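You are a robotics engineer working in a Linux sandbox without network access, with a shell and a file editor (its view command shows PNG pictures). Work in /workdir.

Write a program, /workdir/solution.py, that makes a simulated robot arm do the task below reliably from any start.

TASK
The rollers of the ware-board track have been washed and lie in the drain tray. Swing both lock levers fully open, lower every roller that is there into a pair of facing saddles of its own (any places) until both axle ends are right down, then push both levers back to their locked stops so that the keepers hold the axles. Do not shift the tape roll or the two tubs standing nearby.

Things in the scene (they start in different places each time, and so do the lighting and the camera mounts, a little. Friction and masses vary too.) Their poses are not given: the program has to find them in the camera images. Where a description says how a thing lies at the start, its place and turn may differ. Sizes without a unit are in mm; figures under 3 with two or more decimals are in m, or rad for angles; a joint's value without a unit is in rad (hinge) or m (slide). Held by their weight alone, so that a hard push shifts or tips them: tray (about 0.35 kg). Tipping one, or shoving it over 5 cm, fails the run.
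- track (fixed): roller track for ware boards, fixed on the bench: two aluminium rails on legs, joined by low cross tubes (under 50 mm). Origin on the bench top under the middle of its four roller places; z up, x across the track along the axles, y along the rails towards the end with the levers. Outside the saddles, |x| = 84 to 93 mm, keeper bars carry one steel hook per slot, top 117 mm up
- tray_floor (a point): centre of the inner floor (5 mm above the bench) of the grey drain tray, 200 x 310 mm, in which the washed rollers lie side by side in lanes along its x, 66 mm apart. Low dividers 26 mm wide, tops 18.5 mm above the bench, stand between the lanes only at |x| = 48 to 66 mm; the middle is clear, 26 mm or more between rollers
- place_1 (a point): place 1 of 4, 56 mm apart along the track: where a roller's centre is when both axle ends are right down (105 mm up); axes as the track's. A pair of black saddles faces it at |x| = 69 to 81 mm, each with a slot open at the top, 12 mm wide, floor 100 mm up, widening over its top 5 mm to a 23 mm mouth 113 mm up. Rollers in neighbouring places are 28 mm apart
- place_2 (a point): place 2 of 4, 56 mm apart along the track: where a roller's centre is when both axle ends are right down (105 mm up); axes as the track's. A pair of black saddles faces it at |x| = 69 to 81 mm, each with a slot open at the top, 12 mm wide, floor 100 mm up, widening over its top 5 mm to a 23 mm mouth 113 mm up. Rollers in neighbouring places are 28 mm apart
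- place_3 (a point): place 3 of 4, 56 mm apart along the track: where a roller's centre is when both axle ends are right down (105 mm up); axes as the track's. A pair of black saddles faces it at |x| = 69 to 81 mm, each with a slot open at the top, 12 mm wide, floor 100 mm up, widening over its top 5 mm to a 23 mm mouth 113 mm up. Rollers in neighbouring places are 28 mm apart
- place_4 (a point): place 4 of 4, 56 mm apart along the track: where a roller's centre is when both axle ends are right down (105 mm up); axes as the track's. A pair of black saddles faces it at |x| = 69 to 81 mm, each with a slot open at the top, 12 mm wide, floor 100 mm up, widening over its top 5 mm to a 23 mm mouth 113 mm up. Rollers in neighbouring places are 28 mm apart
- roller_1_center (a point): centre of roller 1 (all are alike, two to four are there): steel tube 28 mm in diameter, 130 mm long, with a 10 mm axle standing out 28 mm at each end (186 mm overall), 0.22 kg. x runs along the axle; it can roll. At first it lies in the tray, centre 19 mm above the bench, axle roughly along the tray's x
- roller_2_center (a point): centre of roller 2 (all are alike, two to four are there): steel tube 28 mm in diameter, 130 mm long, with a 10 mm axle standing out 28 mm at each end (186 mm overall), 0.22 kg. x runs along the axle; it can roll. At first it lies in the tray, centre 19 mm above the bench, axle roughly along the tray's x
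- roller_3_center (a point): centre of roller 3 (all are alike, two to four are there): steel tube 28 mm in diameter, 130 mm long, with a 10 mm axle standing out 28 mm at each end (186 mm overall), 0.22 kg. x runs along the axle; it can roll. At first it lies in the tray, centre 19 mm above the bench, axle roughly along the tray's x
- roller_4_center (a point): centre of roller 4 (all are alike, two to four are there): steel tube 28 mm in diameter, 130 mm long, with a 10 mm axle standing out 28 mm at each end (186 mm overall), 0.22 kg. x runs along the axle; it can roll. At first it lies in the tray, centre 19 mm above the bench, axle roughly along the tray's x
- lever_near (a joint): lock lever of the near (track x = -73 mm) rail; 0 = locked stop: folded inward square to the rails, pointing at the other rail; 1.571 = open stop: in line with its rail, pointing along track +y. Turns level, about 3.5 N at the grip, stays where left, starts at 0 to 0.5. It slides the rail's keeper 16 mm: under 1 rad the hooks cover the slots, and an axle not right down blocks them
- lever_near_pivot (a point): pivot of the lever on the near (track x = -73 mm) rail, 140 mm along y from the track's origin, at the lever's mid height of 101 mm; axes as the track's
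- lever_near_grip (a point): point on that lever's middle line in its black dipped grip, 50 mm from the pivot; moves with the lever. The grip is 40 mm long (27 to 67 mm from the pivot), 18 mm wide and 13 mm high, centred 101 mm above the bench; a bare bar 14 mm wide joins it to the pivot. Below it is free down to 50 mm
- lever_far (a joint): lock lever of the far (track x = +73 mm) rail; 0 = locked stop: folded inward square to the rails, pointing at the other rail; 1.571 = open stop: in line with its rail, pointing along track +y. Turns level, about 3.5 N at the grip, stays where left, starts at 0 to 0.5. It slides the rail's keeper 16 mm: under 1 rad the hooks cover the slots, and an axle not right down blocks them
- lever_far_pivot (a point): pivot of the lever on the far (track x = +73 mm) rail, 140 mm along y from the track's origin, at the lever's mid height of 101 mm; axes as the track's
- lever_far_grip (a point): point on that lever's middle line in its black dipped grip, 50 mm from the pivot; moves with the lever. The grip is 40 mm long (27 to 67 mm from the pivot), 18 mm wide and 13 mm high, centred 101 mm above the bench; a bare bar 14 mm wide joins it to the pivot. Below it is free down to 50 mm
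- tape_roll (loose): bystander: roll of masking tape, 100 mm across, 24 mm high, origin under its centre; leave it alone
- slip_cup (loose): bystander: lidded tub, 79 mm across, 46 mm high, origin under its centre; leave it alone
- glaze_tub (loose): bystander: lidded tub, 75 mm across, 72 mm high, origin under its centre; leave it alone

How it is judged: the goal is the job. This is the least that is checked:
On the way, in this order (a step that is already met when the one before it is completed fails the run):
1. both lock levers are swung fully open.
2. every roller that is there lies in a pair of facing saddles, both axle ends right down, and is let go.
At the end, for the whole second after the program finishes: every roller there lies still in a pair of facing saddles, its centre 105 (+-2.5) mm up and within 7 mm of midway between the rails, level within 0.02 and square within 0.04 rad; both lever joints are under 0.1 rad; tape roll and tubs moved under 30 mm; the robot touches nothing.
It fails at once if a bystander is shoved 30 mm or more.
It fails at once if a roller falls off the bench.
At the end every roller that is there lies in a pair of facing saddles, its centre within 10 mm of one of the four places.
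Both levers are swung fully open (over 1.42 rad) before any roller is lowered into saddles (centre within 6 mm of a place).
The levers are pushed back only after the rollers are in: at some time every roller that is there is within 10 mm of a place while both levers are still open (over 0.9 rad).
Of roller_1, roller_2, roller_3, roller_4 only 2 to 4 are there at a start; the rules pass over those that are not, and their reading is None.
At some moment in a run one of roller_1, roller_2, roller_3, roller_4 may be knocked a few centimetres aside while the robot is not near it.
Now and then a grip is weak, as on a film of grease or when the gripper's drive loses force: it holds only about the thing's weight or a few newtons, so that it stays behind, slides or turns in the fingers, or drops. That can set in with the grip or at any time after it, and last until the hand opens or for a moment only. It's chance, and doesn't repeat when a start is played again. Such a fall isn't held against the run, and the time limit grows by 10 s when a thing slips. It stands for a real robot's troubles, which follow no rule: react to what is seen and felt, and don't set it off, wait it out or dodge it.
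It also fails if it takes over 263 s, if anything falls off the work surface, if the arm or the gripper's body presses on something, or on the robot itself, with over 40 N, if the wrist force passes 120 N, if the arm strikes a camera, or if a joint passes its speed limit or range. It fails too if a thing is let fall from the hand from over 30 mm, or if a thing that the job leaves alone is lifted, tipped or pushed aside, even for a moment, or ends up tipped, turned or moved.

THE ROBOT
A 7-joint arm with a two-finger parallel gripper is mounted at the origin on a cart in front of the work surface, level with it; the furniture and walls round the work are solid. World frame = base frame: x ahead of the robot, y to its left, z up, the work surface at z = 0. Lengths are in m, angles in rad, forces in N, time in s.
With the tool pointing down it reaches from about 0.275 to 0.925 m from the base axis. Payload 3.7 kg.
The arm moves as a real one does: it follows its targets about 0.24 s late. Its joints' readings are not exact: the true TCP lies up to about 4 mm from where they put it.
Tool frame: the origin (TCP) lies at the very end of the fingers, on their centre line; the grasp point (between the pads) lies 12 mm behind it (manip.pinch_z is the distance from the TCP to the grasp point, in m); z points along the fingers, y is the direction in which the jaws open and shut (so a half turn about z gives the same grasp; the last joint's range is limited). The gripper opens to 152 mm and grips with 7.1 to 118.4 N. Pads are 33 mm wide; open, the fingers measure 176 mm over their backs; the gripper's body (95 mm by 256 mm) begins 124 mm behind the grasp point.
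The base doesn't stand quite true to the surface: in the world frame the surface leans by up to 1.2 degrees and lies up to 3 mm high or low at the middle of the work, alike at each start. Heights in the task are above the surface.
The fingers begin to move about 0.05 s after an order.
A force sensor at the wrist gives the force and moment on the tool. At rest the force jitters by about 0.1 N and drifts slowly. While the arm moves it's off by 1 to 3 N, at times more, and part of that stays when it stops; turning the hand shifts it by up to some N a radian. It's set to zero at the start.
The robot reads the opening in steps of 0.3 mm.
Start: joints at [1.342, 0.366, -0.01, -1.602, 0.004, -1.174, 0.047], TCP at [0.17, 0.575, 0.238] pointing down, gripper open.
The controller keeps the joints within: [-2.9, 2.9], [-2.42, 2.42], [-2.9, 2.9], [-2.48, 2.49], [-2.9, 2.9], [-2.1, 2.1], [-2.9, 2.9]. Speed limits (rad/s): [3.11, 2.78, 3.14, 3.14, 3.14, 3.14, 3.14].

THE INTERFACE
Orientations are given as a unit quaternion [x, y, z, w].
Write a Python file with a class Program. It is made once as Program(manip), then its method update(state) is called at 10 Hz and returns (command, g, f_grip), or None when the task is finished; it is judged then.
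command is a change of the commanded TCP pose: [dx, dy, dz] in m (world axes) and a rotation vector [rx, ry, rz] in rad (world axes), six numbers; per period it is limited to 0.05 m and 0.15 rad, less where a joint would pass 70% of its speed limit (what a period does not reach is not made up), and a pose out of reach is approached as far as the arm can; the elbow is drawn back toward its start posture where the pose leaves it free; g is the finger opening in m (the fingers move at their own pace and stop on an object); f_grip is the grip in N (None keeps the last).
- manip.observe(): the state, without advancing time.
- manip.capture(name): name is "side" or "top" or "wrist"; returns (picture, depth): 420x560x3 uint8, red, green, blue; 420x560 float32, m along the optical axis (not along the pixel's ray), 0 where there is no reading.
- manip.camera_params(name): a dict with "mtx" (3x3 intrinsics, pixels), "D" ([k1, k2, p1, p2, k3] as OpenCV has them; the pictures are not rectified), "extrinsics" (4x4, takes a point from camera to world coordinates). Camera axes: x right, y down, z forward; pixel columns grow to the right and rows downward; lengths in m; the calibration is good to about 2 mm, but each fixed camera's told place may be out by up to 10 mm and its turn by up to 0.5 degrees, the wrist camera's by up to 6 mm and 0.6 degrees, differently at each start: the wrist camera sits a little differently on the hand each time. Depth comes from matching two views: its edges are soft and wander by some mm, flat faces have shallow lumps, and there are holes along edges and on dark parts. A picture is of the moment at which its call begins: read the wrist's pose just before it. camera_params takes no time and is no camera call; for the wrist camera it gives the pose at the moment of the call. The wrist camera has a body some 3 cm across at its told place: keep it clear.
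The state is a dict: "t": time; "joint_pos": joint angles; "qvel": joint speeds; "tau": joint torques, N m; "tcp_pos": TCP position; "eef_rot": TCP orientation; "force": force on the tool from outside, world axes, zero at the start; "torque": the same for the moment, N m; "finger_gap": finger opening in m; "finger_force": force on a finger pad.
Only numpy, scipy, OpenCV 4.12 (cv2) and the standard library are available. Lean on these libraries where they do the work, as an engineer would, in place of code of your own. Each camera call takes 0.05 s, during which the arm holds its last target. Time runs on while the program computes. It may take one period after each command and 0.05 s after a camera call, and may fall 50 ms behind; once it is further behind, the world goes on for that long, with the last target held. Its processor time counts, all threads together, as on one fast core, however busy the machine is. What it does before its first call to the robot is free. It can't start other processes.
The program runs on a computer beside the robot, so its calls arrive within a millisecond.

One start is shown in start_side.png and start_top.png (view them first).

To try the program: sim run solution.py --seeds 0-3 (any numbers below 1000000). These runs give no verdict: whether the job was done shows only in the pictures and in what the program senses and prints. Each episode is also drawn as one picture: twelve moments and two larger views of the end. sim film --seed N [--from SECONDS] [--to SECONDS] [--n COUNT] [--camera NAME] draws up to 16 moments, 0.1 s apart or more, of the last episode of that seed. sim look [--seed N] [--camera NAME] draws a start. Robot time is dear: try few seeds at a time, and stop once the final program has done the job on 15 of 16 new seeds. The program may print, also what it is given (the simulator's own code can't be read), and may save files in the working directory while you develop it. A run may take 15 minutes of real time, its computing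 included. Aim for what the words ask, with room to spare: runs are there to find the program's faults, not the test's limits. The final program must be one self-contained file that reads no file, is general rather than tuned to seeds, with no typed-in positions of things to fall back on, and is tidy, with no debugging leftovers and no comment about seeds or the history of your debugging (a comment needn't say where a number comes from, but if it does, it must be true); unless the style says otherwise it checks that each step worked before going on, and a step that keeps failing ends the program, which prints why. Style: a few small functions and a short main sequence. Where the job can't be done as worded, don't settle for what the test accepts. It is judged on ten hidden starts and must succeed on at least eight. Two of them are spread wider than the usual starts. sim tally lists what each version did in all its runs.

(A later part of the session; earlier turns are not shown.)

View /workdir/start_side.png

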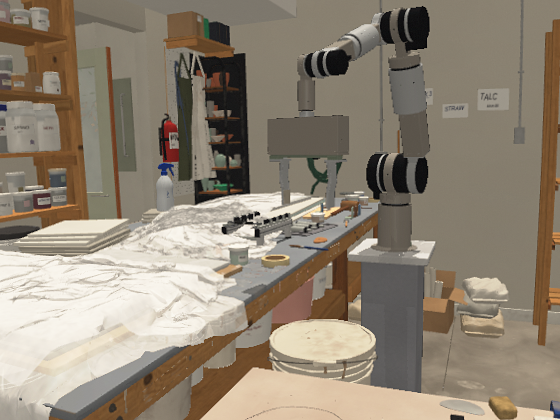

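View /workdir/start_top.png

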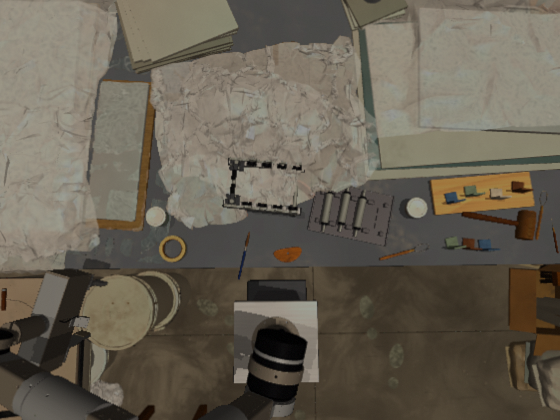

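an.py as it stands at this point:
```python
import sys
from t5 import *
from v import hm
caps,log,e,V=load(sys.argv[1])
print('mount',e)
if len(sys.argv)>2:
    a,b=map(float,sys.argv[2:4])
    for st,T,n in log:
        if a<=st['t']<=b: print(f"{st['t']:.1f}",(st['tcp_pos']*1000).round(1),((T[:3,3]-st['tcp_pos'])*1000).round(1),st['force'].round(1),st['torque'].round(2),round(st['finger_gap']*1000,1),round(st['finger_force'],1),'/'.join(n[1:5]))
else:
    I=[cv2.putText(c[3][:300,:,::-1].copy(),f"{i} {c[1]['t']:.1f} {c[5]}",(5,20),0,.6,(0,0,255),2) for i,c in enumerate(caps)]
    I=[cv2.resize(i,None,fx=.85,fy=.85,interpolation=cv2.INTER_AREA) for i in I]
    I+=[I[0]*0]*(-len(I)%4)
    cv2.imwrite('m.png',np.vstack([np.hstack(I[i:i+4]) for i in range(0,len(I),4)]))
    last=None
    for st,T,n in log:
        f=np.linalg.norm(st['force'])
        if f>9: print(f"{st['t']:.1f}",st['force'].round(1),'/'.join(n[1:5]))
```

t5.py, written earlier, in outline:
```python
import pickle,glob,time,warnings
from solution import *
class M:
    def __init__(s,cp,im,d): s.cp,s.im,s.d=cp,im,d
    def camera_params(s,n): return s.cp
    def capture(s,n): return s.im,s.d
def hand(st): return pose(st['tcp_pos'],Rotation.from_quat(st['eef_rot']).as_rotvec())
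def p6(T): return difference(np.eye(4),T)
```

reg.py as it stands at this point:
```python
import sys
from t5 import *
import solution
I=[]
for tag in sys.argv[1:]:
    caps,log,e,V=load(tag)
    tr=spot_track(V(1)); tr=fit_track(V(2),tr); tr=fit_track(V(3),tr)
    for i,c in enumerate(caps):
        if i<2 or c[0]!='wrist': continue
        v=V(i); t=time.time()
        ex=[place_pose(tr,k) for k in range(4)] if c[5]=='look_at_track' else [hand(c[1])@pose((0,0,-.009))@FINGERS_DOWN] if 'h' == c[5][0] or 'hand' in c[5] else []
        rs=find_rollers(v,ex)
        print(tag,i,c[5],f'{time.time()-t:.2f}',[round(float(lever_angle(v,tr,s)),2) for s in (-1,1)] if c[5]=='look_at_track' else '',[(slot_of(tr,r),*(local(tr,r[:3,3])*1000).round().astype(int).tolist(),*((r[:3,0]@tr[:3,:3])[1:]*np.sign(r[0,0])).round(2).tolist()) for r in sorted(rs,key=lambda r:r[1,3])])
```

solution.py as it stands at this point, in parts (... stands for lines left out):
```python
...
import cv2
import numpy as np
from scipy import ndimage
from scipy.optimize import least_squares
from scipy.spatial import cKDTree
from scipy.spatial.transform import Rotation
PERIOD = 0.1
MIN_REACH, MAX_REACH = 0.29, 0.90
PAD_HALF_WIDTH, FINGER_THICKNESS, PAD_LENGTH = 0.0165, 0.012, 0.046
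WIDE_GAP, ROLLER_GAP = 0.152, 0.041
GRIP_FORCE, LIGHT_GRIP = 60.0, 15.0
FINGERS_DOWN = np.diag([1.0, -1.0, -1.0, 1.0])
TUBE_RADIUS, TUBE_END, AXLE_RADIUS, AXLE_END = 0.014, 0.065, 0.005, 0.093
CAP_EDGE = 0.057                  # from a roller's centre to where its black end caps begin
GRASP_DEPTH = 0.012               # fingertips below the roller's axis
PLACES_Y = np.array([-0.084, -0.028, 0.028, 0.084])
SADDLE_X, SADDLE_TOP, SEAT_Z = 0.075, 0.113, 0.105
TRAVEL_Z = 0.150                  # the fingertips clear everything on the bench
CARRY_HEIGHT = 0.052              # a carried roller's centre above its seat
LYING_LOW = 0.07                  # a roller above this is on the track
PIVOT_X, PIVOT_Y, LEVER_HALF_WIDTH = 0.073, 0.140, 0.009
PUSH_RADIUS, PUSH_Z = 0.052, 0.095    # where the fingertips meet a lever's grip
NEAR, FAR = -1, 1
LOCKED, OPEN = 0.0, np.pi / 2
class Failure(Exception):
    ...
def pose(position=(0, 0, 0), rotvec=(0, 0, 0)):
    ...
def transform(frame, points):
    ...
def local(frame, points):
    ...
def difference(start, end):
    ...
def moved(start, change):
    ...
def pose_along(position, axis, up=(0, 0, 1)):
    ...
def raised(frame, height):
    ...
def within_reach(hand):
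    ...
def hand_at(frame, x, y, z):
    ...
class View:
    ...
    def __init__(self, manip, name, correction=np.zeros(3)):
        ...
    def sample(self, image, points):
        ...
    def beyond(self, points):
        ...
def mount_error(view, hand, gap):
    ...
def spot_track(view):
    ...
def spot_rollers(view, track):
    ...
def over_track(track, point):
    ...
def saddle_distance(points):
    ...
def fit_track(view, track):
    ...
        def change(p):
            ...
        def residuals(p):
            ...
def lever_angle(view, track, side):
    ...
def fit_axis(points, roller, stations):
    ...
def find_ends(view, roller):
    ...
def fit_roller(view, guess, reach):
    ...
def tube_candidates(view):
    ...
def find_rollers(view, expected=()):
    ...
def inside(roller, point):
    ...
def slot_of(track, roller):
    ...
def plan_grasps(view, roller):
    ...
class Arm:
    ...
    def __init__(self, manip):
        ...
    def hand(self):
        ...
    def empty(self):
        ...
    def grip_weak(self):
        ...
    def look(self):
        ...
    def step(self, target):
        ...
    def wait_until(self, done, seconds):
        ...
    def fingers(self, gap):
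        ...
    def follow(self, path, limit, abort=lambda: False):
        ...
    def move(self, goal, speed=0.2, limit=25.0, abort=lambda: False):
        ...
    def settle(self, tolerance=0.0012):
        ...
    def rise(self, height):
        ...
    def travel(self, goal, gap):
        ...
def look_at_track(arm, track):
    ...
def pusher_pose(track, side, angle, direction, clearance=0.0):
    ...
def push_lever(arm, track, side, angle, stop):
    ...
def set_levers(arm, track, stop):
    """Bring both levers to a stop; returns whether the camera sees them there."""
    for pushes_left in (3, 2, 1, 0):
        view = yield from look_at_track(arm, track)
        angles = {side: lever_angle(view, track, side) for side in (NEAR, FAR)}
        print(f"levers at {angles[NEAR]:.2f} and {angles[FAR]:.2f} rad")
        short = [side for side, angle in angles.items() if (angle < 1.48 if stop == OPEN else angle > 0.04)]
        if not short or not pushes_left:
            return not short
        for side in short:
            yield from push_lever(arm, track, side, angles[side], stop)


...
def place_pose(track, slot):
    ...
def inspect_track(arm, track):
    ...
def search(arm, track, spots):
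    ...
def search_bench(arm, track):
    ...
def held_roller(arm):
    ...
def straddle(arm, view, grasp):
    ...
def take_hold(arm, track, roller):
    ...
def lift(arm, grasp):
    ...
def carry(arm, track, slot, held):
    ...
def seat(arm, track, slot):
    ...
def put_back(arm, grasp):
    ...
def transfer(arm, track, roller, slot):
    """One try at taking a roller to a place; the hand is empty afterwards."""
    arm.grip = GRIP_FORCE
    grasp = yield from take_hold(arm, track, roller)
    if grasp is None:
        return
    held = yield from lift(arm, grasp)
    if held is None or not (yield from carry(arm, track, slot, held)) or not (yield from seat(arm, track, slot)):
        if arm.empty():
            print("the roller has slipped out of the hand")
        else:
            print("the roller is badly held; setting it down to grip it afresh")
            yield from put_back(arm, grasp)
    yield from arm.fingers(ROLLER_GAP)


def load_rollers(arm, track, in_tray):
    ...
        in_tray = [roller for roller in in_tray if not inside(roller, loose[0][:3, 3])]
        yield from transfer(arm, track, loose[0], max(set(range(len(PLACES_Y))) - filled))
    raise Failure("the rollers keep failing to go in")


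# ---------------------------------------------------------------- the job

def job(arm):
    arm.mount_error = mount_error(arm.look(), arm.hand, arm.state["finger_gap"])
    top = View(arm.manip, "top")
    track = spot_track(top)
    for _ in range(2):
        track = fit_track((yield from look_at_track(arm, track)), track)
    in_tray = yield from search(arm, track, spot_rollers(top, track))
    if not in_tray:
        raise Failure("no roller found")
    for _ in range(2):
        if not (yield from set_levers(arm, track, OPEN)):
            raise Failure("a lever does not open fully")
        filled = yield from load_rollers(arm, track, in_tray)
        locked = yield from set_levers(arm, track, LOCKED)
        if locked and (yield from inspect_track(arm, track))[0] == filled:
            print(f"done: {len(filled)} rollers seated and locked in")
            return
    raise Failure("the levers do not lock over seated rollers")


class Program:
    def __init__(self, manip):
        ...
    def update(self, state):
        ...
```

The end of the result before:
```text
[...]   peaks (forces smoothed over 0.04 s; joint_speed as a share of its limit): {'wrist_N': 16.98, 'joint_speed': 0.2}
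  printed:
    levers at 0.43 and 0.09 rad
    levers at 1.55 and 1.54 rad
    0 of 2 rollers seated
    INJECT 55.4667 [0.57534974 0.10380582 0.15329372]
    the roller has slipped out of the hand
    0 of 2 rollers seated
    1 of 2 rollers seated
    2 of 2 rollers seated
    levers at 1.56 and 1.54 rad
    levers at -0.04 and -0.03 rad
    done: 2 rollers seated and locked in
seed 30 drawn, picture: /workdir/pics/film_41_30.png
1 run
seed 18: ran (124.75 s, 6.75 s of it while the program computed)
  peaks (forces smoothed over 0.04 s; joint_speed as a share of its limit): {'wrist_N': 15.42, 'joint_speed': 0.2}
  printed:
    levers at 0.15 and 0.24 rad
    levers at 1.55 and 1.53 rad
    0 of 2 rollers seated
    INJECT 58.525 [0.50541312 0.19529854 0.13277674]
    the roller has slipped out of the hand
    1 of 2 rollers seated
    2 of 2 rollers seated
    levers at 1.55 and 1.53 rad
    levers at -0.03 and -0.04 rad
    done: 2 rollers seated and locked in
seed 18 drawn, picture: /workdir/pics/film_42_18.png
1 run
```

```bash
cd /workdir; python3 an.py 35 47 56 | cut -c1-150 | awk 'NR%3==0'; python3 an.py 30 | tail -0; cat solution.py | sed -n '1,/^# -* arm/p'; awk 'length>110' solution.py | wc -l; wc -l solution.py
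```

View /workdir/m.png

```text
47.1 [ 451.3 -322.2   42.2] [ 0.1 -0.4 -6.5] [-0.3  0.3 -0.8] [-0.02  0.02 -0.  ] 41.1 0.0 load_rollers/transfer/take_hold/straddle
47.4 [ 451.8 -322.3   37.4] [-0.4 -0.3 -1.7] [-0.2  0.2 -0.2] [-0.01  0.    0.01] 41.1 0.0 load_rollers/transfer/take_hold/straddle
47.7 [ 451.7 -322.2   36.7] [-0.3 -0.4 -1.2] [ 0.1  0.1 -0.1] [-0.01  0.    0.  ] 41.1 0.0 load_rollers/transfer/take_hold/straddle
48.0 [ 451.7 -322.1   36.2] [-0.3 -0.4 -3.8] [ 0.   0.3 -0. ] [-0.02 -0.    0.  ] 41.1 0.0 load_rollers/transfer/take_hold/straddle
48.3 [ 451.6 -322.2   33.3] [-0.2 -0.4 -7.1] [-0.3  0.5 -0.1] [-0.01  0.01  0.  ] 41.1 0.0 load_rollers/transfer/take_hold/straddle
48.6 [ 451.5 -322.3   27.5] [-0.1 -0.2 -9. ] [-0.3  0.1 -0.1] [-0.02  0.    0.01] 41.1 0.0 load_rollers/transfer/take_hold/straddle
48.9 [ 451.6 -322.1   20.1] [-0.2 -0.5 -8.9] [-0.4  0.1  0.1] [-0.02  0.    0.  ] 41.1 0.0 load_rollers/transfer/take_hold/straddle
49.2 [ 451.6 -322.1   12.7] [-0.2 -0.5 -6.9] [-0.3  0.  -0.1] [-0.02 -0.    0.  ] 41.1 0.0 load_rollers/transfer/take_hold/straddle
49.5 [ 451.6 -322.1    7.3] [-0.2 -0.5 -3.4] [ 0.3  0.2 -0.1] [-0.02 -0.01  0.  ] 41.1 0.0 load_rollers/transfer/take_hold/straddle
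49.8 [ 451.6 -322.1    5. ] [-0.2 -0.4 -1.1] [-0.   0.  -0.1] [-0.02  0.01  0.  ] 41.1 0.0 load_rollers/transfer/take_hold/straddle
50.1 [ 451.7 -322.1    4.7] [-0.3 -0.4 -0.8] [0.1 0.4 1.4] [ 0.07 -0.03  0.02] 27.3 60.0 load_rollers/transfer/take_hold/fingers
50.4 [ 451.7 -322.1    4.7] [-0.  0. -0.] [-0.2  0.2 -0.1] [-0.02  0.02 -0.  ] 27.9 7.5 load_rollers/transfer/lift/move
50.7 [ 451.8 -321.8    4.7] [-0.3 -0.5 -0.4] [-0.2 -0.2  0.3] [-0.11  0.06  0.  ] 27.9 7.5 load_rollers/transfer/put_back/move
51.0 [ 451.8 -321.8    4.7] [-0.5 -0.7 -0.8] [-0.3 -0.3  0.3] [-0.13  0.06  0.  ] 27.6 15.0 load_rollers/transfer/put_back/move
51.3 [ 451.9 -321.8    4.7] [-0.5 -0.8 -0.8] [0.1 0.3 0.1] [-0.01 -0.01  0.01] 32.7 0.0 load_rollers/transfer/fingers/step
51.6 [ 451.8 -321.8    4.6] [-0.5 -0.8 -0.8] [-0.1  0.1 -0.2] [-0.02  0.    0.  ] 41.1 0.0 load_rollers/transfer/fingers/step
51.9 [ 451.8 -321.8    4.6] [-0.5 -0.8 15.2] [-0.1  0.3 -0.1] [-0.02  0.    0.  ] 41.1 0.0 load_rollers/inspect_track/look_at_track/travel
52.2 [ 446.2 -317.7   13.8] [ 5.2 -4.8 46.9] [-0.9  0.4 -1.7] [ 0.02  0.08 -0.  ] 41.1 0.0 load_rollers/inspect_track/look_at_track/travel
52.5 [ 450.6 -322.2   56.8] [ 0.8 -0.3 51.9] [-0.2 -0.8 -0.2] [-0.04 -0.02 -0.  ] 41.1 0.0 load_rollers/inspect_track/look_at_track/travel
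52.8 [ 451.3 -322.   103.1] [ 0.1 -0.5 39.6] [-0.3 -0.3  0.3] [-0.03 -0.01  0.  ] 41.1 0.0 load_rollers/inspect_track/look_at_track/travel
53.1 [ 451.6 -322.4  138.3] [-0.3 -0.1 11.7] [-0.2  0.3  0.8] [-0.02  0.   -0.  ] 41.1 0.0 load_rollers/inspect_track/look_at_track/travel
53.4 [ 451.  -322.5  149.1] [0.2 1.9 1.2] [-0.3  0.3  0.1] [-0.02  0.01 -0.  ] 41.1 0.0 load_rollers/inspect_track/look_at_track/travel
53.7 [ 451.9 -321.5  151.9] [-2.1 29.1  2.7] [-0.1  0.  -0.4] [-0.06  0.01  0.01] 87.6 0.0 load_rollers/inspect_track/look_at_track/travel
54.0 [ 450.4 -295.3  156.4] [-3.5 59.4  6.9] [-0.  -0.7 -0.2] [-0.08  0.01  0.01] 149.1 0.0 load_rollers/inspect_track/look_at_track/travel
54.3 [ 447.2 -240.3  163.9] [-4.1 78.  10.6] [ 0.4 -0.3  0. ] [-0.07  0.   -0.  ] 152.1 0.0 load_rollers/inspect_track/look_at_track/travel
54.6 [ 446.4 -170.4  175. ] [-7.2 84.2 11.2] [ 0.4  0.8 -0.4] [-0.04  0.02 -0.  ] 152.1 0.0 load_rollers/inspect_track/look_at_track/travel
54.9 [443.2 -95.1 186.6] [-7.3 72.7  9.3] [-1.1  0.3 -0.2] [-0.02  0.02  0.  ] 152.1 0.0 load_rollers/inspect_track/look_at_track/travel
55.2 [439.4 -30.3 196.5] [-5.5 46.4  5.4] [0.1 0.7 0.4] [0.01 0.01 0.  ] 152.1 0.0 load_rollers/inspect_track/look_at_track/travel
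55.5 [436.   11.  202.5] [-2.5 12.8  0.6] [-0.4  0.8  0.6] [ 0.02  0.01 -0.  ] 152.1 0.0 load_rollers/inspect_track/look_at_track/travel
55.8 [433.1  24.8 203. ] [ 0.5 -1.   0.1] [-0.1  0.6 -0.1] [ 0.01 -0.01  0.  ] 152.1 0.0 load_rollers/inspect_track/look_at_track/travel
"""Open the track's lock levers, lower every roller into a pair of saddles, lock the levers.

Poses are 4x4 matrices in the world frame. A roller's pose has x along its axle. The top camera
says roughly where to look; every move is aimed from the wrist camera. Steps that move the arm
are generators that yield one command per control period.
"""
import cv2
import numpy as np
from scipy import ndimage
from scipy.optimize import least_squares
from scipy.spatial import cKDTree
from scipy.spatial.transform import Rotation

PERIOD = 0.1
MIN_REACH, MAX_REACH = 0.29, 0.90
PAD_HALF_WIDTH, FINGER_THICKNESS, PAD_LENGTH = 0.0165, 0.012, 0.046
WIDE_GAP, ROLLER_GAP = 0.152, 0.041
GRIP_FORCE, LIGHT_GRIP = 60.0, 15.0
FINGERS_DOWN = np.diag([1.0, -1.0, -1.0, 1.0])

TUBE_RADIUS, TUBE_END, AXLE_RADIUS, AXLE_END = 0.014, 0.065, 0.005, 0.093
CAP_EDGE = 0.057                  # from a roller's centre to where its black end caps begin
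GRASP_DEPTH = 0.012               # fingertips below the roller's axis

PLACES_Y = np.array([-0.084, -0.028, 0.028, 0.084])
SADDLE_X, SADDLE_TOP, SEAT_Z = 0.075, 0.113, 0.105
TRAVEL_Z = 0.150                  # the fingertips clear everything on the bench
CARRY_HEIGHT = 0.052              # a carried roller's centre above its seat
LYING_LOW = 0.07                  # a roller above this is on the track

PIVOT_X, PIVOT_Y, LEVER_HALF_WIDTH = 0.073, 0.140, 0.009
PUSH_RADIUS, PUSH_Z = 0.052, 0.095    # where the fingertips meet a lever's grip
NEAR, FAR = -1, 1
LOCKED, OPEN = 0.0, np.pi / 2


class Failure(Exception):
    """A step keeps failing; the message says which."""


# ---------------------------------------------------------------- geometry

def pose(position=(0, 0, 0), rotvec=(0, 0, 0)):
    result = np.eye(4)
    result[:3, :3] = Rotation.from_rotvec(rotvec).as_matrix()
    result[:3, 3] = position
    return result


def transform(frame, points):
    return np.asarray(points) @ frame[:3, :3].T + frame[:3, 3]


def local(frame, points):
    return (np.asarray(points) - frame[:3, 3]) @ frame[:3, :3]


def difference(start, end):
    """Shift and rotation vector, in world axes, from one pose to another."""
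    turn = Rotation.from_matrix(end[:3, :3] @ start[:3, :3].T).as_rotvec()
    return np.r_[end[:3, 3] - start[:3, 3], turn]


def moved(start, change):
    result = pose(start[:3, 3] + change[:3], change[3:])
    result[:3, :3] = result[:3, :3] @ start[:3, :3]
    return result


def pose_along(position, axis, up=(0, 0, 1)):
    x = axis / np.linalg.norm(axis)
    y = np.cross(up, x)
    y /= np.linalg.norm(y)
    result = pose(position)
    result[:3, :3] = np.column_stack([x, y, np.cross(x, y)])
    return result


def raised(frame, height):
    return pose((0, 0, height)) @ frame


def within_reach(hand):
    reach = np.hypot(*hand[:2, 3])
    return pose((*hand[:2, 3] * (np.clip(reach, MIN_REACH, MAX_REACH) / reach - 1), 0)) @ hand


def hand_at(frame, x, y, z):
    """Hand pointing down the frame's z, jaws across its x."""
    return frame @ pose((x, y, z)) @ FINGERS_DOWN


# ---------------------------------------------------------------- vision

class View:
    """One picture with a world point for each pixel (NaN where there is no depth)."""

    def __init__(self, manip, name, correction=np.zeros(3)):
        camera = manip.camera_params(name)
        picture, depth = manip.capture(name)
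        self.mtx, self.distortion = np.array(camera["mtx"]), np.array(camera["D"])
        self.pose = pose(correction) @ camera["extrinsics"]
        self.grey = cv2.cvtColor(picture, cv2.COLOR_RGB2GRAY).astype(np.float32) + 1
        self.shade = self.grey / ndimage.grey_closing(self.grey, 25)    # against its surroundings
        depth = np.where(depth > 0, depth, cv2.medianBlur(depth, 5))
        self.depth = np.where(depth > 0, depth, np.nan)
        pixels = np.indices(depth.shape, np.float32)[::-1].reshape(2, -1).T.copy()
        rays = cv2.undistortPoints(pixels, self.mtx, self.distortion).reshape(*depth.shape, 2)
        self.points = transform(self.pose, np.dstack([rays * self.depth[..., None], self.depth]))

    def sample(self, image, points):
        """The image's values where world points appear in it (NaN outside)."""
        seen = local(self.pose, points.reshape(-1, 3))
        pixels = cv2.projectPoints(seen, np.zeros(3), np.zeros(3), self.mtx, self.distortion)[0]
        values = ndimage.map_coordinates(image, pixels[:, 0, ::-1].T, order=1, cval=np.nan)
        return values.reshape(points.shape[:-1])

    def beyond(self, points):
        """How far behind each point the camera sees a surface; negative where the point is hidden."""
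        return self.sample(self.depth, points) - local(self.pose, points)[:, 2]


def mount_error(view, hand, gap):
    """How far the open fingers appear from where they are, in the tool frame."""
    points = local(hand, view.points[np.isfinite(view.depth)])
    error = np.zeros(3)
    for _ in range(2):
        x, y, z = (points - error).T
        behind_pad = abs(y) - gap / 2
        pads = (abs(x) < 0.008) & (abs(behind_pad) < 0.012) & (abs(z + 0.024) < 0.012)
        error[1] += (np.median(y[pads & (y > 0)]) + np.median(y[pads & (y < 0)])) / 2
        behind_pad = abs(points[:, 1] - error[1]) - gap / 2
        front = (x > 0.004) & (abs(behind_pad - 0.007) < 0.003) & (abs(z + 0.035) < 0.02)
        ledge = (abs(x) < 0.008) & (abs(behind_pad - 0.0013) < 0.0008) & (abs(z + PAD_LENGTH) < 0.009)
        error[0] += np.median(x[front]) - PAD_HALF_WIDTH
        error[2] += np.median(z[ledge]) + PAD_LENGTH
    if not np.linalg.norm(error) < 0.015:
        raise Failure("the wrist camera does not show the fingers where they should be")
    return error


def spot_track(view):
    """Rough track pose: match its black saddles and levers in a plan of the top picture."""
    darkness = 1 - view.grey / ndimage.grey_closing(view.grey, 9)
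    darkness[abs(view.points[..., 2] - SEAT_Z) > 0.035] = 0
    cell, half = 0.004, 45
    grid = np.stack(np.meshgrid(np.arange(0, 1.1, cell), np.arange(-1, 1, cell), SEAT_Z,
                                indexing="ij"), -1)[:, :, 0]
    plan = np.nan_to_num(view.sample(darkness, grid))
    u, v = np.mgrid[-half:half + 1, -half:half + 1] * cell
    matches = []
    for yaw in np.radians(np.arange(-180, 180, 2)):
        x, y = abs(u * np.cos(yaw) + v * np.sin(yaw)), v * np.cos(yaw) - u * np.sin(yaw)
        saddles = (abs(x - SADDLE_X) < 0.006) & (abs(y[..., None] - PLACES_Y).min(-1) < 0.016)
        levers = (abs(x - 0.04) < 0.03) & (abs(y - PIVOT_Y - 0.005) < 0.015)
        template = cv2.GaussianBlur(np.float32(saddles + 0.5 * levers), (0, 0), 0.8)
        _, score, _, (col, row) = cv2.minMaxLoc(cv2.matchTemplate(plan, template, cv2.TM_CCOEFF))
        matches.append((score, *grid[row + half, col + half, :2], yaw))
    _, x, y, yaw = max(matches)
    return pose((x, y, 0), (0, 0, yaw))


def spot_rollers(view, track):
    """Points where the top picture shows a ridge of a roller's size, clear and near ones first."""
    height = np.float32(np.nan_to_num(view.points[..., 2]))
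    u, v = np.mgrid[-14:15, -14:15] * view.pose[2, 3] / view.mtx[0, 0]
    ridge = np.zeros_like(height)
    for yaw in np.radians(np.arange(0, 180, 15)):
        along, across = u * np.cos(yaw) + v * np.sin(yaw), v * np.cos(yaw) - u * np.sin(yaw)
        strips = [(abs(along) < 0.025) & (abs(across - at) < 0.006) for at in (0, -0.026, 0.026)]
        crest, left, right = [cv2.filter2D(height, -1, strip / strip.sum()) for strip in strips]
        uneven = np.sqrt(abs(cv2.filter2D(height ** 2, -1, strips[0] / strips[0].sum()) - crest ** 2))
        on_bench = (crest < 0.05) & (np.minimum(left, right) > -0.015)
        ridge = np.maximum(ridge, on_bench * (crest - np.maximum(left, right) - abs(left - right) - uneven))
    peaks = (ridge == ndimage.maximum_filter(ridge, 31)) & (ridge > 0.013)
    spots = [(np.linalg.norm(spot - track[:3, 3]) - 30 * rise, spot)
             for spot, rise in zip(view.points[peaks], ridge[peaks])
             if MIN_REACH < np.hypot(*spot[:2]) < MAX_REACH and not over_track(track, spot)]
    return [spot for _, spot in sorted(spots, key=lambda item: item[0])[:5]]


def over_track(track, point):
    x, y, _ = local(track, point)
    return abs(x) < 0.11 and -0.115 < y < 0.17


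def saddle_distance(points):
    """Signed distance from points in the track frame to the nearest saddle."""
    x = abs(abs(points[:, 0]) - SADDLE_X) - 0.006
    y, z = abs(points[:, 1, None] - PLACES_Y).min(1), points[:, 2]
    slot = np.minimum(np.maximum(0.006 - y, (z - 0.102 - y) / np.sqrt(2)), z - 0.100)
    return np.max([x, y - 0.016, z - SADDLE_TOP, slot], axis=0)


def fit_track(view, track):
    """Refine the track's pose by laying its saddles onto the black points seen near them."""
    for margin in (0.025, 0.008, 0.004):
        points = local(track, view.points[view.shade < 0.55])
        points = points[(saddle_distance(points) < margin) & (points[:, 2] > 0.096)
                        & (abs(points[:, 1]) < 0.105 + margin / 2)]
        if len(points) < 300:
            raise Failure("the wrist camera does not show the track's saddles")

        def change(p):
            return pose((0, 0, SEAT_Z)) @ pose(p[:3], p[3:]) @ pose((0, 0, -SEAT_Z))

        def residuals(p):
            lean = (track @ change(p))[2, :2]     # kept small if only one rail shows
            return np.r_[saddle_distance(local(change(p), points)), np.repeat(0.05 * lean, 100)]

        fit = least_squares(residuals, np.zeros(6), loss="soft_l1", f_scale=margin / 4,
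                            x_scale=[1, 1, 1, 10, 10, 10])
        track = track @ change(fit.x)
    if np.median(abs(fit.fun)) > 0.002:
        raise Failure("what the wrist camera shows does not fit the track")
    return track


def lever_angle(view, track, side):
    """A lever's angle, from the darker points at the height of its grip's top."""
    x, y, z = local(track, view.points[view.grey < 0.7 * np.percentile(view.grey, 95)]).T
    grip = (PIVOT_X - side * x) + 1j * (y - PIVOT_Y)
    in_sweep = (abs(abs(grip) - 0.05) < 0.015) & (abs(np.angle(grip) - OPEN / 2) < 1.1)
    on_top = in_sweep & (abs(z - 0.1085) < 0.004)
    if on_top.sum() < 40:
        raise Failure("a lever's grip cannot be seen")
    return np.angle(grip[on_top].mean())


def fit_axis(points, roller, stations):
    """Shift and turn a roller's pose so that it lies on the points at the given places along it."""
    x, y, z = local(roller, points).T
    radius = np.where(abs(x) < TUBE_END, TUBE_RADIUS, AXLE_RADIUS)
    use = np.isin(np.round(x * 1000), np.round(stations * 1000)) & (z > 0) & (np.hypot(y, z) < radius + 0.004)
    if use.sum() < 30:
        return roller
    x, y, z, radius = x[use], y[use], z[use], radius[use]
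    p = least_squares(lambda p: np.hypot(y - p[0] - p[2] * x, z - p[1] - p[3] * x) - radius, np.zeros(4),
                      loss="cauchy", f_scale=0.0007, x_scale=[1, 1, 20, 20], max_nfev=20).x
    return pose_along(transform(roller, (0, *p[:2])), roller[:3, :3] @ (1, *p[2:]))


def find_ends(view, roller):
    """Slide a roller along its axis to where tube, black caps and axle match the picture.

    Returns its pose, the places along it where it shows, and whether that makes it a roller.
    """
    step = 0.0005
    along = np.arange(-0.24, 0.24, step)
    line = transform(roller, np.outer(along, (1, 0, 0)))
    facing = roller[:3, :3] @ (local(roller, view.pose[:3, 3]) * (0, 1, 1))
    facing /= np.linalg.norm(facing)
    sideways = np.cross(roller[:3, 0], facing)
    skin = [line + TUBE_RADIUS * (np.cos(a) * facing + np.sin(a) * sideways) for a in (0, -0.65, 0.65)]
    gap = view.beyond(skin[0])
    round_here = abs(gap) < 0.0025
    for flank, side in zip(skin[1:], (-sideways, sideways)):
        round_here &= ~(abs(view.beyond(flank)) > 0.0025) & ~(view.beyond(line + 0.005 * facing + 0.017 * side) < 0)
    light = np.log(view.sample(view.grey, np.array(skin))).mean(0)
    darkening = np.nan_to_num(np.roll(light, 4) - np.roll(light, -4)) * ~(abs(gap) > 0.004)

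    centres = along[abs(along) < 0.13]
    distance = abs(along - centres[:, None])
    tube = (distance < CAP_EDGE) & round_here
    hollow = (distance < CAP_EDGE) & (gap > 0.006)
    axle = ((distance > TUBE_END + 0.004) & (distance < AXLE_END - 0.002)
            & (abs(view.beyond(line + AXLE_RADIUS * facing)) < 0.004))
    caps = np.array([side * np.interp(centres + side * CAP_EDGE, along, darkening) for side in (-1, 1)]).clip(0)
    tube_length, hollow_length, axle_length = [step * part.sum(1) for part in (tube, hollow, axle)]
    best = np.argmax(tube_length - 2 * hollow_length + axle_length + 0.03 * caps.sum(0))
    enough = tube_length[best] > (0.008 if axle_length[best] > 0.01 else 0.07)
    is_roller = enough and caps[:, best].max() > 0.4 and hollow_length[best] < 0.008
    return roller @ pose((centres[best], 0, 0)), along[tube[best] | axle[best]] - centres[best], is_roller


def fit_roller(view, guess, reach):
    """Pose of the roller whose tube runs through the guess, `reach` to either side; or None."""
    points = view.points[np.linalg.norm(view.points - guess[:3, 3], axis=2) < 0.17]
    roller = fit_axis(points, guess, np.arange(-reach, reach, 0.0005))
    for _ in range(2):
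        roller, stations, _ = find_ends(view, roller)
        roller = fit_axis(points, roller, stations)
    roller, stations, is_roller = find_ends(view, roller)
    return roller if is_roller else None


def tube_candidates(view):
    """Poses along the patches, close to something black, that are curved like a roller's tube."""
    smooth = cv2.GaussianBlur(view.points, (0, 0), 1.2)
    normals = np.cross(np.gradient(smooth, axis=0), np.gradient(smooth, axis=1))
    normals /= np.linalg.norm(normals, axis=2, keepdims=True)
    # A step of one radius below the surface takes all points of a tube onto its axis.
    cores = view.points - TUBE_RADIUS * normals
    near_black = ndimage.minimum_filter(view.shade, 31) < 0.62
    below_camera = np.linalg.norm(view.points[..., :2] - view.pose[:2, 3], axis=2) < 0.3
    usable = near_black & below_camera & (normals[..., 2] > 0.5) & (view.depth > 0.17) & (view.points[..., 2] > 0)
    area = np.zeros(usable.shape)
    area[usable] = cKDTree(cores[usable]).query_ball_point(cores[usable], 0.003, return_length=True)
    area *= (view.depth / view.mtx[0, 0]) ** 2
    labels, count = ndimage.label(area > 60e-6)
    patches = sorted((cores[labels == i + 1] for i in range(count)), key=len, reverse=True)
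    return [pose_along(np.median(patch, axis=0), np.linalg.eigh(np.cov(patch.T))[1][:, -1])
            for patch in patches if len(patch) >= 40]


def find_rollers(view, expected=()):
    """Poses of all rollers in a wrist picture, trying the expected poses first."""
    rollers = []
    guesses = [(guess, CAP_EDGE) for guess in expected] + [(guess, 0.015) for guess in tube_candidates(view)]
    for guess, reach in guesses:
        if not any(inside(known, guess[:3, 3]) for known in rollers):
            roller = fit_roller(view, guess, reach)
            if roller is not None and not any(inside(known, roller[:3, 3]) for known in rollers):
                rollers.append(roller)
    return rollers


def inside(roller, point):
    return (abs(local(roller, point)) < (AXLE_END, TUBE_RADIUS, TUBE_RADIUS)).all()


def slot_of(track, roller):
    """Index of the place in which the roller lies with both axle ends down, or None."""
    ends = local(track, transform(roller, [(-SADDLE_X, 0, 0), (SADDLE_X, 0, 0)]))
    slot = int(np.argmin(abs(PLACES_Y - ends[:, 1].mean())))
    seated = abs(ends[:, 0].mean()) < 0.007 and (abs(ends[:, 1:] - (PLACES_Y[slot], SEAT_Z)) < 0.0045).all()
    return slot if seated else None


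def plan_grasps(view, roller):
    """Up to three well-spaced (crowding, hand pose) along a roller: roomy and central first."""
    x, y, z = local(roller, view.points.reshape(-1, 3)).T
    beside = (abs(y) > TUBE_RADIUS + 0.005) & (abs(y) < ROLLER_GAP / 2 + FINGER_THICKNESS + 0.001)
    obstacles = x[beside & (z > 0.005 - GRASP_DEPTH) & (z < 0.1)]
    offsets = np.arange(-0.03, 0.0301, 0.001)
    costs = (abs(obstacles - offsets[:, None]) < PAD_HALF_WIDTH + 0.002).sum(1) + 1000 * abs(offsets)
    chosen = []
    for i in np.argsort(costs):
        if all(abs(offsets[i] - offsets[j]) > 0.02 for j in chosen):
            chosen.append(i)
    return [(costs[i], hand_at(roller, offsets[i], 0, -GRASP_DEPTH)) for i in chosen]


# ---------------------------------------------------------------- arm
4
669 solution.py
Exception ignored on flushing sys.stdout:
BrokenPipeError: [Errno 32] Broken pipe
```

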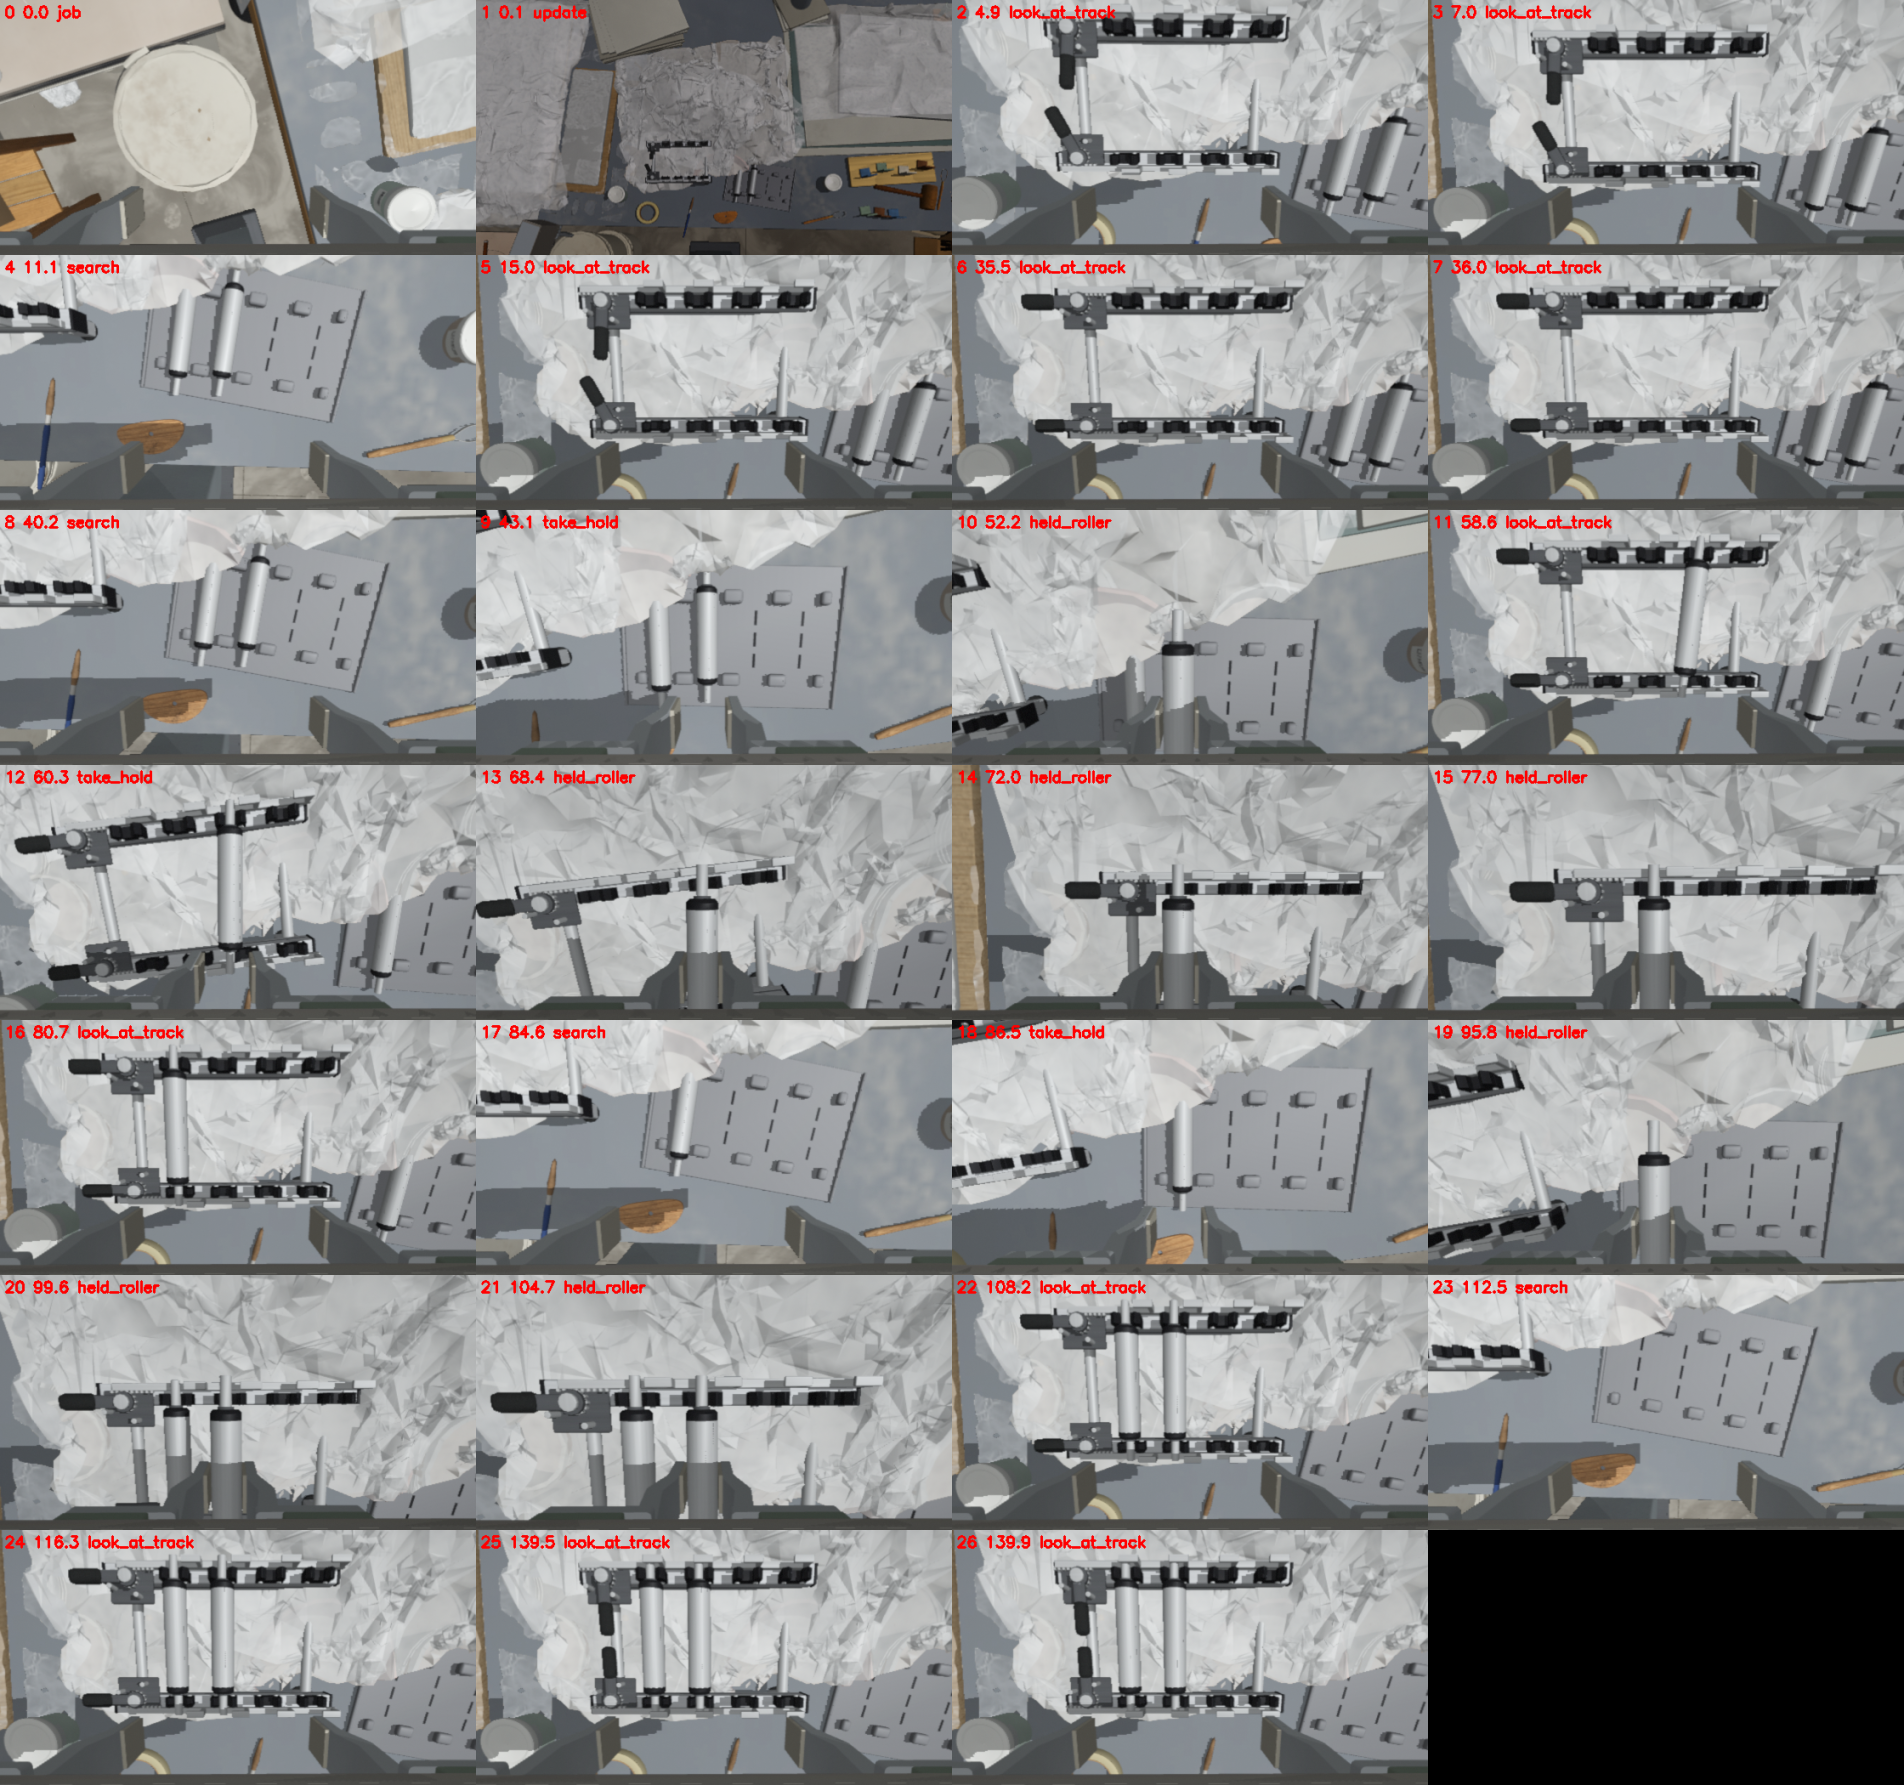

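```bash
cd /workdir; cat > t8.py <<'E'
from t5 import *
v=View(M(*pickle.load(open('d/top_142.pkl','rb'))),'top'); P=v.points.reshape(-1,3); P=P[np.isfinite(P[:,0])]
ys=np.arange(.32,-.36,-.04); print('     ',*[f'{y:5.2f}' for y in ys])
for x in np.arange(.78,.55,-.02):
    print(f'{x:.2f} ',*[f'{(np.median(P[(abs(P[:,0]-x)<.008)&(abs(P[:,1]-y)<.008),2])-.02*y-.003)*1000:5.0f}' for y in ys])
# track fit with the far rail blanked out
for tag in (31,106,142,30):
    caps,log,e,V=load(tag); t0=spot_track(V(1)); full=fit_track(V(3),fit_track(V(2),t0))
    vs=[V(2),V(3)]
    for w in vs: w.shade[local(full,w.points)[...,0]>0]=1
    try:
        h=fit_track(vs[1],fit_track(vs[0],t0)); print(tag,(local(full,transform(h,[(0,.084,.105),(.075,-.084,.105),(.073,.19,.108)]))*1000).round(1).tolist())
    except Failure as f: print(tag,f)
    top=V(1); L=local(t0,top.points); top.grey[(L[...,0]>.04)&(L[...,0]<.14)&(L[...,1]<.06)&(L[...,1]>-.16)|~np.isfinite(L[...,0])&False]=np.median(top.grey[(abs(L[...,0]-.15)<.03)&(abs(L[...,1])<.1)])
    print('   coarse',p6(t0)[[0,1,5]],p6(spot_track(top))[[0,1,5]])
E
python3 t8.py
```

```text
       0.32  0.28  0.24  0.20  0.16  0.12  0.08  0.04  0.00 -0.04 -0.08 -0.12 -0.16 -0.20 -0.24 -0.28 -0.32
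0.78     76    91   100   116   130   134   124   124   137   146   148   152   145   103    85    56    41
0.76     72    85    92    98   111   126   119   119   126   144   145   147   138   102    88    66    43
0.74     68    78    82    94   100   116   109   111   116   138   142   143   124   105    98    62    41
0.72     57    64    74    82    80    87    97   103   111   125   132   140   118    97    93    60    36
0.70     52    50    52    64    67    74    90    97   111   113   124   126   109    85    81    53    39
0.68     47    48    46    51    57    58    81    93   102   103   112   117   104    78    74    53    42
0.66     38    39    41    40    43    53    60    72    89    95    98   106    95    68    66    49    33
0.64     39    41    37    34    39    50    56    66    82    87    89    73    82    65    50    42    33
0.62     18    38    32    33    37    43    51    62    73    83    81    63    64    62    40    39    32
0.60     17    16    24    33    39    43    42    53    62    69    54    55    52    57    37    28    20
0.58     15    11     9    33    37    39    35    48    56    65    43    45    52    52    36     5     9
0.56     14    11     9    20    45    47    76   101    53    63    39    39    25    29     9    -1    -4
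31 [[-0.4, 84.0, 105.1], [74.6, -84.0, 105.1], [72.6, 190.0, 108.2]]
   coarse [ 0.612   0.     -0.0349] [ 0.612   0.     -0.0349]
106 [[-0.4, 84.1, 104.7], [75.0, -83.7, 104.7], [72.3, 190.3, 107.4]]
   coarse [ 0.5     0.048  -0.0349] [ 0.5     0.048  -0.0349]
142 [[0.1, 84.0, 104.7], [75.0, -84.1, 104.8], [73.1, 189.9, 107.4]]
   coarse [0.456  0.12   0.1396] [0.456  0.12   0.1396]
30 [[-0.2, 83.7, 104.1], [74.3, -84.6, 104.0], [73.1, 189.4, 106.3]]
   coarse [0.556  0.128  0.0349] [0.556  0.128  0.0349]
```

```bash
cd /workdir; python3 reg.py 30 190 106 | sed 's/ 0\.[0-9][0-9] / /' > r1.txt; python3 - <<'E'
s=open('solution.py').read()
def rep(a,b):
    global s
    assert a in s,a
    s=s.replace(a,b)
rep("# the fingertips clear everything on the bench","# the fingertips clear the track and its rollers")
a=s.index("def find_ends"); b=s.index("def fit_roller")
s=s[:a]+'''def scan_axis(view, roller, along):
    """What shows at each place along a roller's axis: tube, nothing, axle; and how it darkens."""
    line = transform(roller, np.outer(along, (1, 0, 0)))
    facing = roller[:3, :3] @ (local(roller, view.pose[:3, 3]) * (0, 1, 1))
    facing /= np.linalg.norm(facing)
    sideways = np.cross(roller[:3, 0], facing)
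    skin = [line + TUBE_RADIUS * (np.cos(a) * facing + np.sin(a) * sideways) for a in (0, -0.65, 0.65)]
    gap = view.beyond(skin[0])
    tube = abs(gap) < 0.0025
    for flank, side in zip(skin[1:], (-sideways, sideways)):
        tube &= ~(abs(view.beyond(flank)) > 0.0025) & ~(view.beyond(line + 0.005 * facing + 0.017 * side) < 0)
    axle = abs(view.beyond(line + AXLE_RADIUS * facing)) < 0.004
    light = np.log(view.sample(view.grey, np.array(skin))).mean(0)
    darkening = np.nan_to_num(np.roll(light, 4) - np.roll(light, -4)) * ~(abs(gap) > 0.004)
    return tube, gap > 0.006, axle, darkening


def find_ends(view, roller):
    """Slide a roller along its axis to where tube, black caps and axle match the picture.

    Returns its pose, the places along it where it shows, and whether that makes it a roller.
    """
    step = 0.0005
    along = np.arange(-0.24, 0.24, step)
    tube, hollow, axle, darkening = scan_axis(view, roller, along)
    centres = along[abs(along) < 0.13]
    distance = abs(along - centres[:, None])
    tube, hollow = tube & (distance < CAP_EDGE), hollow & (distance < CAP_EDGE)
    axle = axle & (distance > TUBE_END + 0.004) & (distance < AXLE_END - 0.002)
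    caps = np.clip([side * np.interp(centres + side * CAP_EDGE, along, darkening) for side in (-1, 1)], 0, None)
    tube_length, hollow_length, axle_length = [step * part.sum(1) for part in (tube, hollow, axle)]
    best = np.argmax(tube_length - 2 * hollow_length + axle_length + 0.03 * caps.sum(0))
    enough = tube_length[best] > (0.008 if axle_length[best] > 0.01 else 0.07)
    is_roller = enough and caps[:, best].max() > 0.4 and hollow_length[best] < 0.008
    return roller @ pose((centres[best], 0, 0)), along[tube[best] | axle[best]] - centres[best], is_roller


'''+s[b:]
rep("    roller, stations, is_roller = find_ends(view, roller)","    roller, _, is_roller = find_ends(view, roller)")
rep("""    usable = near_black & below_camera & (normals[..., 2] > 0.5) & (view.depth > 0.17) & (view.points[..., 2] > 0)
""","""    between_hand_and_bench = (view.depth > 0.17) & (view.points[..., 2] > 0)
    usable = near_black & below_camera & between_hand_and_bench & (normals[..., 2] > 0.5)
""")
rep("""    if held is None or not (yield from carry(arm, track, slot, held)) or not (yield from seat(arm, track, slot)):
""","""    arrived = held is not None and (yield from carry(arm, track, slot, held))
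    if not (arrived and (yield from seat(arm, track, slot))):
""")
rep('''    for pushes_left in (3, 2, 1, 0):''','''    for tries_left in (3, 2, 1, 0):''')
rep("not pushes_left","not tries_left")
rep("def pose_along(position, axis, up=(0, 0, 1)):\n","def pose_along(position, axis, up=(0, 0, 1)):\n    \"\"\"Pose with x along the axis and z as near to `up` as it can be.\"\"\"\n")
rep("def job(arm):\n","def job(arm):\n    \"\"\"Find the track and the rollers, then open, load and lock; once more if the locking fails.\"\"\"\n")
open('solution.py','w').write(s)
E
python3 reg.py 30 190 106 | sed 's/ 0\.[0-9][0-9] / /' > r2.txt; diff r1.txt r2.txt && echo same; time sim run solution.py --seeds 1000-1003
```

```text
same
seed 1000: ran (128.86 s, 6.46 s of it while the program computed)
  peaks (forces smoothed over 0.04 s; joint_speed as a share of its limit): {'wrist_N': 16.18, 'joint_speed': 0.21}
  printed:
    levers at 0.17 and 0.14 rad
    levers at 1.56 and 1.55 rad
    0 of 2 rollers seated
    1 of 2 rollers seated
    2 of 2 rollers seated
    levers at 1.55 and 1.55 rad
    levers at -0.03 and -0.02 rad
    done: 2 rollers seated and locked in
seed 1001: ran (165.84 s, 8.44 s of it while the program computed)
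  peaks (forces smoothed over 0.04 s; joint_speed as a share of its limit): {'wrist_N': 22.34, 'joint_speed': 0.25}
  printed:
    levers at 0.13 and 0.01 rad
    levers at 1.56 and 1.54 rad
    0 of 3 rollers seated
    1 of 3 rollers seated
    2 of 3 rollers seated
    3 of 3 rollers seated
    levers at 1.56 and 1.54 rad
    levers at -0.04 and -0.02 rad
    done: 3 rollers seated and locked in
seed 1002: ran (160.21 s, 7.61 s of it while the program computed)
  peaks (forces smoothed over 0.04 s; joint_speed as a share of its limit): {'wrist_N': 26.41, 'joint_speed': 0.26}
  printed:
    levers at -0.01 and 0.10 rad
    levers at 1.55 and 1.55 rad
    0 of 3 rollers seated
    1 of 3 rollers seated
    2 of 3 rollers seated
    3 of 3 rollers seated
    levers at 1.55 and 1.54 rad
    levers at -0.04 and -0.02 rad
    done: 3 rollers seated and locked in
seed 1003: ran (156.24 s, 9.04 s of it while the program computed)
  peaks (forces smoothed over 0.04 s; joint_speed as a share of its limit): {'wrist_N': 14.88, 'joint_speed': 0.21}
  printed:
    levers at 0.04 and 0.43 rad
    levers at 1.58 and 1.54 rad
    0 of 3 rollers seated
    1 of 3 rollers seated
    2 of 3 rollers seated
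    3 of 3 rollers seated
    levers at 1.58 and 1.54 rad
    levers at -0.02 and -0.01 rad
    done: 3 rollers seated and locked in
seed 1000 drawn, picture: /workdir/pics/film_47_1000.png
seed 1001 drawn, picture: /workdir/pics/film_47_1001.png
seed 1002 drawn, picture: /workdir/pics/film_47_1002.png
seed 1003 drawn, picture: /workdir/pics/film_47_1003.png
4 run

real	3m11.917s
user	0m0.025s
sys	0m0.008s
```

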